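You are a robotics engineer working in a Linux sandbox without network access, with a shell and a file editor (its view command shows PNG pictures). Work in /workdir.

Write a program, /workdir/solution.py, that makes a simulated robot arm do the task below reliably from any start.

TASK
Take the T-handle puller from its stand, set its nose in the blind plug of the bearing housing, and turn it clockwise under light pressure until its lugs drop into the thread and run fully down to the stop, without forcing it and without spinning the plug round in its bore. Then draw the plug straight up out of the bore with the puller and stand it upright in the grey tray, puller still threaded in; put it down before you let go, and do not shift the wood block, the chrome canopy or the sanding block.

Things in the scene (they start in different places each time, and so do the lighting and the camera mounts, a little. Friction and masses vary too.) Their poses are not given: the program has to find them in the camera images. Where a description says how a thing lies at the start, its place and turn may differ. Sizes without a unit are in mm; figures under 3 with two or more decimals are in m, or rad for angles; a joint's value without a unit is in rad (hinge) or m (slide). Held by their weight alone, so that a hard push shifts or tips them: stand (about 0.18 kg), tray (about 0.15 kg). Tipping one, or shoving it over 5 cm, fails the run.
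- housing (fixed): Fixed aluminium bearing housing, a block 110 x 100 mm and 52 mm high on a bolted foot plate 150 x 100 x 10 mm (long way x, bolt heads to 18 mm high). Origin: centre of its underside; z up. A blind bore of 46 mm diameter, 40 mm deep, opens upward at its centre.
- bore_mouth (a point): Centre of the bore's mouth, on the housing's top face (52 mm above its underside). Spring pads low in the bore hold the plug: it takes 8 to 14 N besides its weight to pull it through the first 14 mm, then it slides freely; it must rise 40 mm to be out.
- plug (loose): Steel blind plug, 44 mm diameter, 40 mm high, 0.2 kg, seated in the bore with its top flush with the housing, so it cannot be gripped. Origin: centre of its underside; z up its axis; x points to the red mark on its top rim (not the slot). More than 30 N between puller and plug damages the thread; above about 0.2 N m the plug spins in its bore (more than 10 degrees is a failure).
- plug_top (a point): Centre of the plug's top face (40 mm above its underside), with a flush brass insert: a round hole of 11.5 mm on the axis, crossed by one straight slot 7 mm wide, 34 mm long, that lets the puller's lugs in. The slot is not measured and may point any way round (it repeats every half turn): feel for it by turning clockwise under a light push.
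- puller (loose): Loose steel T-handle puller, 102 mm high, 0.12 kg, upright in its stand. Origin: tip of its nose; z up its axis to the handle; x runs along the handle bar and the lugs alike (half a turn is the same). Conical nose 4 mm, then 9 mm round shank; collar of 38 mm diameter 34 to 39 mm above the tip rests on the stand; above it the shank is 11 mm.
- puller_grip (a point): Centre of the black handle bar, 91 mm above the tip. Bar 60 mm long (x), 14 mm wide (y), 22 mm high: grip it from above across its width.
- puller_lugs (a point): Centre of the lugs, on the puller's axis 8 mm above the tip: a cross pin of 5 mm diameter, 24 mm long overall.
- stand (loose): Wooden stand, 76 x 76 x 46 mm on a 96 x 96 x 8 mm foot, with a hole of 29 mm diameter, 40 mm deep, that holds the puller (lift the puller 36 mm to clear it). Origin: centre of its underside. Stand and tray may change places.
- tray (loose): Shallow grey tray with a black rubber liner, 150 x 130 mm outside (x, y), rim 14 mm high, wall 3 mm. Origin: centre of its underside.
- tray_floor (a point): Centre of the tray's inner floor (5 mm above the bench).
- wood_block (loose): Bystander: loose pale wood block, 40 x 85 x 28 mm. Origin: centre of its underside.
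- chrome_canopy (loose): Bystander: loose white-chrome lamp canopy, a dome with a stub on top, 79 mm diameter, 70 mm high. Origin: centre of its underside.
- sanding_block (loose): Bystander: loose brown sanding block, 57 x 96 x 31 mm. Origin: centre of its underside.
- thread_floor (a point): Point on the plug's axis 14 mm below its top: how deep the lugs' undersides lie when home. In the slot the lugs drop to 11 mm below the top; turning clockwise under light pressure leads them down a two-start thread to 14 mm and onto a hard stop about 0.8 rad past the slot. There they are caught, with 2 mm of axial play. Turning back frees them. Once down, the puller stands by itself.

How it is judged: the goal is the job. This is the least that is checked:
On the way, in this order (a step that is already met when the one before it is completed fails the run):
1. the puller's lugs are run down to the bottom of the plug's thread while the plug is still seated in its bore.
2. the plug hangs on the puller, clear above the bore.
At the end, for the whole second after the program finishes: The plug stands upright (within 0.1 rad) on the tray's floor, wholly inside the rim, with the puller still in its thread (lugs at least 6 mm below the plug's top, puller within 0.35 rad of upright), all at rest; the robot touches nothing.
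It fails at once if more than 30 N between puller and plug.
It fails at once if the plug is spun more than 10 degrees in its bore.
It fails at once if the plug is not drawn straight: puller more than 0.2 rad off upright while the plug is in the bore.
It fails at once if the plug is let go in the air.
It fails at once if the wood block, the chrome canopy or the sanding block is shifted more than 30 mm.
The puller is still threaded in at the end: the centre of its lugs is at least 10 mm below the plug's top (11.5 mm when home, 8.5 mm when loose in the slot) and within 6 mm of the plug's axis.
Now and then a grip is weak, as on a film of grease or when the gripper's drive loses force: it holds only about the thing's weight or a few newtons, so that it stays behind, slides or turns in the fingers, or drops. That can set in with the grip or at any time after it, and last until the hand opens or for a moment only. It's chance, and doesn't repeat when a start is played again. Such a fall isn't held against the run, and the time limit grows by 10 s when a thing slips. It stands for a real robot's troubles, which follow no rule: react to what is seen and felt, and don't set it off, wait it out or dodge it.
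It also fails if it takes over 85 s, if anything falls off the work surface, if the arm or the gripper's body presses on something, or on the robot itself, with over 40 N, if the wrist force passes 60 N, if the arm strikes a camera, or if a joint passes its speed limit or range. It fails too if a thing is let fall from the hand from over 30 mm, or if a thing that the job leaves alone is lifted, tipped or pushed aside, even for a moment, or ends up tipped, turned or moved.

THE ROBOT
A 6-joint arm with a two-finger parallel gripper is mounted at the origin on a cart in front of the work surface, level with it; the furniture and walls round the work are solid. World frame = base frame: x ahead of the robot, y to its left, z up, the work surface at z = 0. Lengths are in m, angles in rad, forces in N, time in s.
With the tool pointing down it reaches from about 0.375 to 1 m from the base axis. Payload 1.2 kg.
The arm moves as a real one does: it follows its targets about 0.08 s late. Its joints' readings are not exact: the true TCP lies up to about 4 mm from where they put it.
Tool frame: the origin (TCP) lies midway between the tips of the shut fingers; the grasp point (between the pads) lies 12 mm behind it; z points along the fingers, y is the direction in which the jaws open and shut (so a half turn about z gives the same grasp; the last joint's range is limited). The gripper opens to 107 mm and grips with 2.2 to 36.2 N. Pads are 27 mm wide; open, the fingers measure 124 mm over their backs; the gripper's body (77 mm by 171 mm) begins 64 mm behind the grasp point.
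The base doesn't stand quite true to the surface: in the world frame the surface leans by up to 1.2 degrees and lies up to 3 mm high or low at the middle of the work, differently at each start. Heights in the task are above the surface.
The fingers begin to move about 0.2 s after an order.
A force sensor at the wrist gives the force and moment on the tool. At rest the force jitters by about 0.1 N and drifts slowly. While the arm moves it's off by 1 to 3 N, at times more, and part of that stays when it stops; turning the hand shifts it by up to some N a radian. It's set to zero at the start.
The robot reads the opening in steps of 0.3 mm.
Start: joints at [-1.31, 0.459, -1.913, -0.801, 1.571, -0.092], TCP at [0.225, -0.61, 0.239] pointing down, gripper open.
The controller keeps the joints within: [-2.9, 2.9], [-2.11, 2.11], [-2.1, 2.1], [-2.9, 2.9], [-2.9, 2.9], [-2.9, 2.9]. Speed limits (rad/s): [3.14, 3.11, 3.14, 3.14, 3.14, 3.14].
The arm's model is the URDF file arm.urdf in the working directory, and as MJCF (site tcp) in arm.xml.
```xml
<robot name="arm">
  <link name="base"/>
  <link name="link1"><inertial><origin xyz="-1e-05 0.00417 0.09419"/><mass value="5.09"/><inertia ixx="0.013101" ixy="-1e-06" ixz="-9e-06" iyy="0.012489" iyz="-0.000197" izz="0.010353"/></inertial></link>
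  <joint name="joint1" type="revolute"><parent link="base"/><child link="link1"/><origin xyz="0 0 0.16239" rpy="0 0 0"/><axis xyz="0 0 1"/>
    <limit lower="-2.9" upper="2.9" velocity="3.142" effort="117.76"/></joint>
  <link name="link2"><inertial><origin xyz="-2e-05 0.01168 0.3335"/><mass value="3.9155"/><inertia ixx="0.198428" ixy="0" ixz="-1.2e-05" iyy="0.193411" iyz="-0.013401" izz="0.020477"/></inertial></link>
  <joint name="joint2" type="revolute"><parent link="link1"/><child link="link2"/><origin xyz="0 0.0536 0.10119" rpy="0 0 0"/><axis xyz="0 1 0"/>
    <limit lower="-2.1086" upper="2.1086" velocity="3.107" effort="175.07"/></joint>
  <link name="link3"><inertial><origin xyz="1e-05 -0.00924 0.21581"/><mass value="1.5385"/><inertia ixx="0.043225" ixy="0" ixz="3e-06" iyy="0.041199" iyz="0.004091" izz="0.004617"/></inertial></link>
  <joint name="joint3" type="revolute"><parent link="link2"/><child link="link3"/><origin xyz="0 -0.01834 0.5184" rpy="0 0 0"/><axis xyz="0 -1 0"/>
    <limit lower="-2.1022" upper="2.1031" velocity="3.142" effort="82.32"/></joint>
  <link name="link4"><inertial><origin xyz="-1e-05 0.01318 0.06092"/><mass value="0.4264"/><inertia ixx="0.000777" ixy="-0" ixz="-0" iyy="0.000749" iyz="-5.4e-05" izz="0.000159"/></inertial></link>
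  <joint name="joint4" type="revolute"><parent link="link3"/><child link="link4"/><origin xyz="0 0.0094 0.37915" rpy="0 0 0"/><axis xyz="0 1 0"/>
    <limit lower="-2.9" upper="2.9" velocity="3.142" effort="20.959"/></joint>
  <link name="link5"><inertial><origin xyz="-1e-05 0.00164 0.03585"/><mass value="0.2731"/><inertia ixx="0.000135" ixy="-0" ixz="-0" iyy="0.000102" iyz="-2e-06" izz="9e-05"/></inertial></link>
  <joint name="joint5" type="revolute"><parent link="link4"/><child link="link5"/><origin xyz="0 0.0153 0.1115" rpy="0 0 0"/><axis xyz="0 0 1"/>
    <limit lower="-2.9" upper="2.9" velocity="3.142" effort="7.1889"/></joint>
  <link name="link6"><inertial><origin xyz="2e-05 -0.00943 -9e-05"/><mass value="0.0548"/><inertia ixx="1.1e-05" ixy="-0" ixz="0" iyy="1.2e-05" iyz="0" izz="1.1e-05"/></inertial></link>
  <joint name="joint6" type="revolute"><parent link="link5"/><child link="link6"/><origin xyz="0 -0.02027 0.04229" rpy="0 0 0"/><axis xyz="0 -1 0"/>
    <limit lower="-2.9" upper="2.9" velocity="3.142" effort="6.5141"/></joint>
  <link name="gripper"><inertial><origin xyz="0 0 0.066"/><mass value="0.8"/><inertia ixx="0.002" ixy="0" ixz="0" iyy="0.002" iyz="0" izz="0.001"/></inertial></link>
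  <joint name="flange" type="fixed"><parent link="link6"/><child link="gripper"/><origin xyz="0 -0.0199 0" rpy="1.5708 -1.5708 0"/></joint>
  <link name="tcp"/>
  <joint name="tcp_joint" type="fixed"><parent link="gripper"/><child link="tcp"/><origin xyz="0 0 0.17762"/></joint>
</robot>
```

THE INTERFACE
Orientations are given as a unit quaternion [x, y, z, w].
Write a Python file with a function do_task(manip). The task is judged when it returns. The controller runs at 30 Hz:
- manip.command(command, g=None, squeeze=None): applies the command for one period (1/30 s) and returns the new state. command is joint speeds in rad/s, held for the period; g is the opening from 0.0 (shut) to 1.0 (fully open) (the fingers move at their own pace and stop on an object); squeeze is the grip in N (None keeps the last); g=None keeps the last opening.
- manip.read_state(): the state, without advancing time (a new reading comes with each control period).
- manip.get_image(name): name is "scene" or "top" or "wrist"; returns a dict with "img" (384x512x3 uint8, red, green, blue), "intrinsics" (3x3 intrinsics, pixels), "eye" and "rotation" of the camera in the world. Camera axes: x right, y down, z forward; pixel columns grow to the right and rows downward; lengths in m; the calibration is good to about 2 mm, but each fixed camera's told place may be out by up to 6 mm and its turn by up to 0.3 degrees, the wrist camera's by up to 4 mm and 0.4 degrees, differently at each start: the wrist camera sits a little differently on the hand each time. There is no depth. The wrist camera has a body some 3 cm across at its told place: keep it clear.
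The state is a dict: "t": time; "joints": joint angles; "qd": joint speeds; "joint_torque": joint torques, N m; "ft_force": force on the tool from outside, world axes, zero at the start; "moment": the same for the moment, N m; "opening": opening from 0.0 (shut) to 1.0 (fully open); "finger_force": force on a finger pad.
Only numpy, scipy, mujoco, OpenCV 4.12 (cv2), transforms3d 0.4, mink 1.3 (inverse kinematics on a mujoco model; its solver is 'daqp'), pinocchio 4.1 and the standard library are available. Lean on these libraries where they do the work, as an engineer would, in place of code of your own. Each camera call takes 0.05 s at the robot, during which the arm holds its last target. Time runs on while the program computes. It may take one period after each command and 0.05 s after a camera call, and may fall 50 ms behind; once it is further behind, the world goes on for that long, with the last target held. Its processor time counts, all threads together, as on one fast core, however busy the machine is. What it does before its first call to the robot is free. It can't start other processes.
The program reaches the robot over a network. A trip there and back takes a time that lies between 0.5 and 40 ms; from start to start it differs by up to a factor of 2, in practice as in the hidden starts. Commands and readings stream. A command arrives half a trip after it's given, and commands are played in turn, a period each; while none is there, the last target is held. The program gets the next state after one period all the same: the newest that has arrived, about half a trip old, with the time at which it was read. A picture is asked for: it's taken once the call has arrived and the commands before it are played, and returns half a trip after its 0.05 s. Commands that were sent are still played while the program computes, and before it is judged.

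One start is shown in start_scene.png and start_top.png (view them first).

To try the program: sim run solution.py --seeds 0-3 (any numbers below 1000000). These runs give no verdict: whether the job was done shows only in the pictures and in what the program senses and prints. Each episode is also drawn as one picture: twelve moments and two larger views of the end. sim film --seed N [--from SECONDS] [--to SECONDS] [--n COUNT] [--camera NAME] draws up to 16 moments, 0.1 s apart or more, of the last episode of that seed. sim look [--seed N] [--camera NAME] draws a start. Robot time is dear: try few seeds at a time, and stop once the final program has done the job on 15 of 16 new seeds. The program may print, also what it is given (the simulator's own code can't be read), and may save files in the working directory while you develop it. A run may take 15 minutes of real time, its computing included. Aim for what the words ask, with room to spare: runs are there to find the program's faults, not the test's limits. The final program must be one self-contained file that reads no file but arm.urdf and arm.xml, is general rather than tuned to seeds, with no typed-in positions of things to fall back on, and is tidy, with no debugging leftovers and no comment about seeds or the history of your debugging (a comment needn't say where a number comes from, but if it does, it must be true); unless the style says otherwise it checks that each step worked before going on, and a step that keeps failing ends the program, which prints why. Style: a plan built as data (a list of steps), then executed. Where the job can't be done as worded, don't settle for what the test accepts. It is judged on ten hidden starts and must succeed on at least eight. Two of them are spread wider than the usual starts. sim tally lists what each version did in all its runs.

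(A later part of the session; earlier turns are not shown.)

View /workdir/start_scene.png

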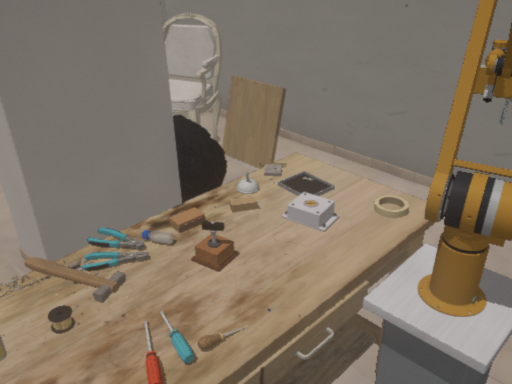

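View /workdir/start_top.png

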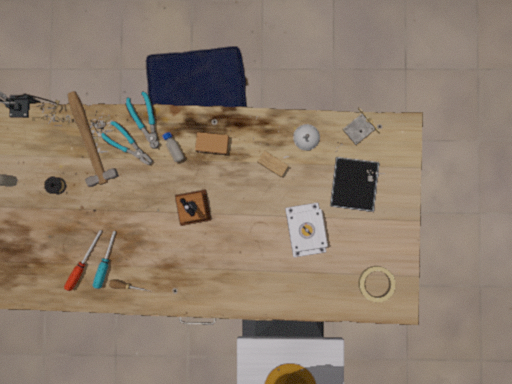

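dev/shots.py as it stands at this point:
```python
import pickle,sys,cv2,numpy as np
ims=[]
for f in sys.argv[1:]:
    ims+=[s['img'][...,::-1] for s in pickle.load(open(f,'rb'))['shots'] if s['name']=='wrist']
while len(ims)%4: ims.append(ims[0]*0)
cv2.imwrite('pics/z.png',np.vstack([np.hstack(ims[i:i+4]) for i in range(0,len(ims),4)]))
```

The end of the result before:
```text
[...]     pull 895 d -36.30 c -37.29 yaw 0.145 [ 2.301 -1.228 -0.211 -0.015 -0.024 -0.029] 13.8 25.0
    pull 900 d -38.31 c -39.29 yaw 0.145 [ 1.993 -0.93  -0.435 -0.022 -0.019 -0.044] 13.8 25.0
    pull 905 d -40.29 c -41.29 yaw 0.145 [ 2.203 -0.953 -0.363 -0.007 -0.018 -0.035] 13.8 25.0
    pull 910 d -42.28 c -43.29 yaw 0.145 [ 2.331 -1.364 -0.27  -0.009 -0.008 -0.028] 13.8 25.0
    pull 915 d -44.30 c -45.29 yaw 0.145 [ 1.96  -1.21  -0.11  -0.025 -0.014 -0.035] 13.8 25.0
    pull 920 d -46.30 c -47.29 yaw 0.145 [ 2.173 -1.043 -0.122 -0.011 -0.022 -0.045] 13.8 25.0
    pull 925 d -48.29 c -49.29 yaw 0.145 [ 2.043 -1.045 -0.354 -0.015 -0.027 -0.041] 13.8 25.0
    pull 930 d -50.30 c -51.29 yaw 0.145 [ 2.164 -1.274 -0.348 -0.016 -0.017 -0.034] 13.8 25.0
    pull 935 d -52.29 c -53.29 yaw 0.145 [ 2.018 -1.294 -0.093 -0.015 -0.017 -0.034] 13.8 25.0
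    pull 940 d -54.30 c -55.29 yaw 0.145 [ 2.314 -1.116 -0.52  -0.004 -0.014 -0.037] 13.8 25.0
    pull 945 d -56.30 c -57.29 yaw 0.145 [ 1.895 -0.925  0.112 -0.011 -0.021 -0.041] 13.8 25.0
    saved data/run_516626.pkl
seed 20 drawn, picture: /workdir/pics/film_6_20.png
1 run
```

```bash
cd /workdir; python3 dev/shots.py data/run_516626.pkl; python3 - <<'E'
import pickle,numpy as np
np.set_printoptions(precision=3,suppress=True,linewidth=170)
D=pickle.load(open('data/run_516626.pkl','rb'));L=D['log']
print([s['i'] for s in D['shots']])
for i in list(range(110,225,5))+list(range(355,540,4)):
    l=L[i];print(i,round(l['t'],2),round(l['joints'][5],2),l['ft_force'],l['moment'],round(l['opening']*107,1),round(l['finger_force'],1))
E
```

View /workdir/pics/z.png

```text
[0, 0, 105, 130, 176, 222, 280, 306, 331, 359, 389, 419, 471, 529, 749, 955]
110 3.88 -1.46 [1.791 0.911 0.216] [ 0.091 -0.023 -0.03 ] 107.1 0.0
115 4.05 -1.53 [ 2.918  1.332 -0.165] [-0.024 -0.006 -0.013] 107.1 0.0
120 4.22 -1.58 [ 2.3   -1.291  0.115] [-0.091  0.009 -0.014] 107.1 0.0
125 4.38 -1.59 [ 1.773 -0.105  0.222] [ 0.015 -0.007 -0.014] 107.1 0.0
130 4.62 -1.59 [ 1.647  0.192 -0.024] [ 0.002 -0.011 -0.013] 107.1 0.0
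135 4.78 -1.57 [ 1.762 -0.013  0.373] [ 0.005  0.005 -0.014] 107.1 0.0
140 4.95 -1.45 [1.788 0.326 0.138] [ 0.008 -0.017 -0.024] 107.1 0.0
145 5.12 -1.18 [ 3.548 -0.226 -0.382] [-0.    -0.029 -0.047] 107.1 0.0
150 5.28 -0.8 [ 3.543 -2.028  0.106] [-0.016 -0.021 -0.087] 107.1 0.0
155 5.45 -0.43 [ 4.129 -2.844  0.422] [-0.009 -0.019 -0.107] 107.1 0.0
160 5.62 -0.15 [ 3.548 -3.835  0.427] [-0.025 -0.027 -0.127] 107.1 0.0
165 5.78 -0.03 [ 3.796 -4.038  0.593] [-0.02  -0.03  -0.109] 107.1 0.0
170 5.95 -0.02 [ 3.994 -4.307 -0.013] [-0.03  -0.024 -0.12 ] 107.1 0.0
175 6.12 -0.02 [ 3.859 -3.806 -0.204] [-0.036 -0.03  -0.135] 107.1 0.0
180 6.35 -0.01 [ 4.009 -4.021  0.031] [-0.034 -0.023 -0.114] 107.1 0.0
185 6.52 0.08 [ 4.16  -4.288 -0.131] [-0.031 -0.027 -0.123] 107.1 0.0
190 6.68 0.33 [ 3.338 -4.59  -0.234] [-0.032 -0.022 -0.12 ] 107.1 0.0
195 6.85 0.69 [ 2.839 -6.715  0.134] [-0.047 -0.023 -0.164] 107.1 0.0
200 7.02 1.08 [ 1.528 -6.365  1.591] [-0.05  -0.005 -0.161] 107.1 0.0
205 7.18 1.37 [ 1.626 -6.802  0.262] [-0.043 -0.    -0.153] 107.1 0.0
210 7.35 1.52 [-0.146 -6.042 -0.236] [-0.052 -0.001 -0.142] 107.1 0.0
215 7.52 1.55 [-0.095 -6.564 -0.052] [-0.049  0.    -0.126] 107.1 0.0
220 7.68 1.55 [ 0.092 -6.471 -0.172] [-0.049 -0.004 -0.118] 107.1 0.0
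355 12.45 0.32 [ 3.935 -4.073 -0.13 ] [-0.023 -0.031 -0.116] 48.0 0.0
359 12.65 0.32 [ 3.957 -4.167 -0.13 ] [-0.017 -0.017 -0.113] 48.0 0.0
363 12.78 0.32 [ 4.064 -3.832 -0.163] [-0.022 -0.035 -0.098] 48.0 0.0
367 12.92 0.32 [ 4.218 -3.993  0.015] [-0.027 -0.021 -0.119] 38.2 0.0
371 13.05 0.32 [ 4.084 -3.499  1.021] [-0.09  -0.002 -0.136] 13.8 24.9
375 13.18 0.32 [ 3.793 -4.295  0.072] [-0.161  0.003 -0.105] 13.8 24.9
379 13.32 0.32 [ 3.833 -4.296  0.03 ] [-0.171 -0.006 -0.105] 13.8 24.9
383 13.45 0.32 [ 3.778 -4.627 -0.028] [-0.21   0.006 -0.106] 13.8 24.9
387 13.58 0.32 [ 3.923 -4.804 -0.207] [-0.225  0.001 -0.104] 13.8 24.9
391 13.78 0.32 [ 3.989 -4.546 -0.053] [-0.232 -0.026 -0.107] 13.8 24.9
395 13.92 0.32 [ 3.985 -3.872 -2.396] [-0.03  -0.028 -0.114] 13.8 24.9
399 14.05 0.32 [ 5.289 -4.162 -2.524] [-0.03  -0.039 -0.118] 13.8 24.9
403 14.18 0.32 [ 3.892 -4.281 -1.434] [-0.042 -0.031 -0.113] 13.8 24.9
407 14.32 0.32 [ 4.021 -3.35  -0.738] [-0.032 -0.03  -0.119] 13.8 24.9
411 14.45 0.32 [ 4.232 -3.788 -0.288] [-0.032 -0.029 -0.106] 13.8 24.9
415 14.58 0.32 [ 4.322 -3.989 -1.308] [-0.034 -0.025 -0.11 ] 13.8 24.9
419 14.78 0.32 [ 4.163 -3.821 -1.176] [-0.038 -0.022 -0.129] 13.8 24.9
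423 14.92 0.32 [ 3.983 -3.337 -1.21 ] [ 0.027 -0.055 -0.103] 13.8 24.9
427 15.05 0.3 [ 4.514 -2.797 -0.904] [ 0.065 -0.058 -0.121] 13.8 24.9
431 15.18 0.25 [ 3.043 -3.972 -0.964] [ 0.044 -0.07  -0.108] 13.8 24.9
435 15.32 0.19 [ 4.522 -2.733 -1.048] [-0.012 -0.075 -0.115] 13.8 24.9
439 15.45 0.11 [ 5.33  -3.727 -0.018] [-0.06  -0.056 -0.112] 13.8 24.9
443 15.58 0.03 [ 4.158 -5.319 -1.607] [-0.083 -0.015 -0.112] 13.8 24.9
447 15.72 -0.04 [ 3.717 -4.603 -2.022] [-0.088  0.014 -0.121] 13.8 24.9
451 15.85 -0.08 [ 3.779 -4.035 -1.394] [-0.084  0.023 -0.12 ] 13.8 24.9
455 15.98 -0.09 [ 4.391 -4.215 -1.027] [-0.056 -0.012 -0.118] 13.8 24.9
459 16.12 -0.09 [ 4.134 -3.527 -0.715] [-0.017 -0.037 -0.114] 13.8 24.9
463 16.25 -0.09 [ 4.209 -3.326 -1.675] [-0.018 -0.038 -0.11 ] 13.8 24.9
467 16.38 -0.09 [ 4.199 -3.975 -1.275] [-0.03  -0.029 -0.116] 13.8 24.9
471 16.58 -0.09 [ 4.291 -4.252 -1.229] [-0.023 -0.027 -0.12 ] 13.8 24.9
475 16.72 -0.09 [ 4.312 -3.647 -1.155] [-0.027 -0.027 -0.108] 13.8 24.9
479 16.85 -0.12 [ 4.294 -3.975 -1.331] [-0.022 -0.034 -0.115] 13.8 24.9
483 16.98 -0.2 [ 4.807 -4.196 -1.075] [-0.023 -0.034 -0.107] 13.8 24.9
487 17.12 -0.35 [ 3.987 -3.086 -0.696] [-0.037 -0.032 -0.094] 13.8 24.9
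491 17.25 -0.54 [ 4.911 -2.703 -1.405] [-0.014 -0.032 -0.09 ] 13.8 24.9
495 17.38 -0.77 [ 4.289 -1.948 -0.93 ] [-0.016 -0.035 -0.072] 13.8 24.9
499 17.52 -1.01 [ 3.439 -1.832 -1.395] [-0.003 -0.03  -0.052] 13.8 24.9
503 17.65 -1.24 [ 3.263 -0.261 -0.079] [-0.004 -0.02  -0.035] 13.8 24.9
507 17.78 -1.44 [ 1.74  -0.089 -0.738] [ 0.001 -0.018 -0.021] 13.8 24.9
511 17.92 -1.58 [ 1.936 -0.268 -1.492] [ 0.006 -0.009 -0.015] 13.8 24.9
515 18.05 -1.66 [ 1.151 -0.192 -0.812] [-0.003 -0.012 -0.015] 13.8 24.9
519 18.18 -1.69 [ 1.07   0.128 -1.324] [ 0.005 -0.017 -0.014] 13.8 24.9
523 18.32 -1.69 [ 1.136  0.137 -1.046] [ 0.003 -0.016 -0.012] 13.8 24.9
527 18.45 -1.69 [ 1.179  0.158 -1.19 ] [-0.002 -0.014 -0.013] 13.8 24.9
531 18.65 -1.69 [ 1.209  0.118 -1.276] [-0.008 -0.006 -0.021] 13.8 24.9
535 18.78 -1.69 [ 1.33   0.197 -1.023] [-0.012 -0.017 -0.003] 13.8 24.9
539 18.92 -1.69 [ 1.339  0.209 -1.13 ] [-0.002 -0.016 -0.006] 13.8 24.9
```

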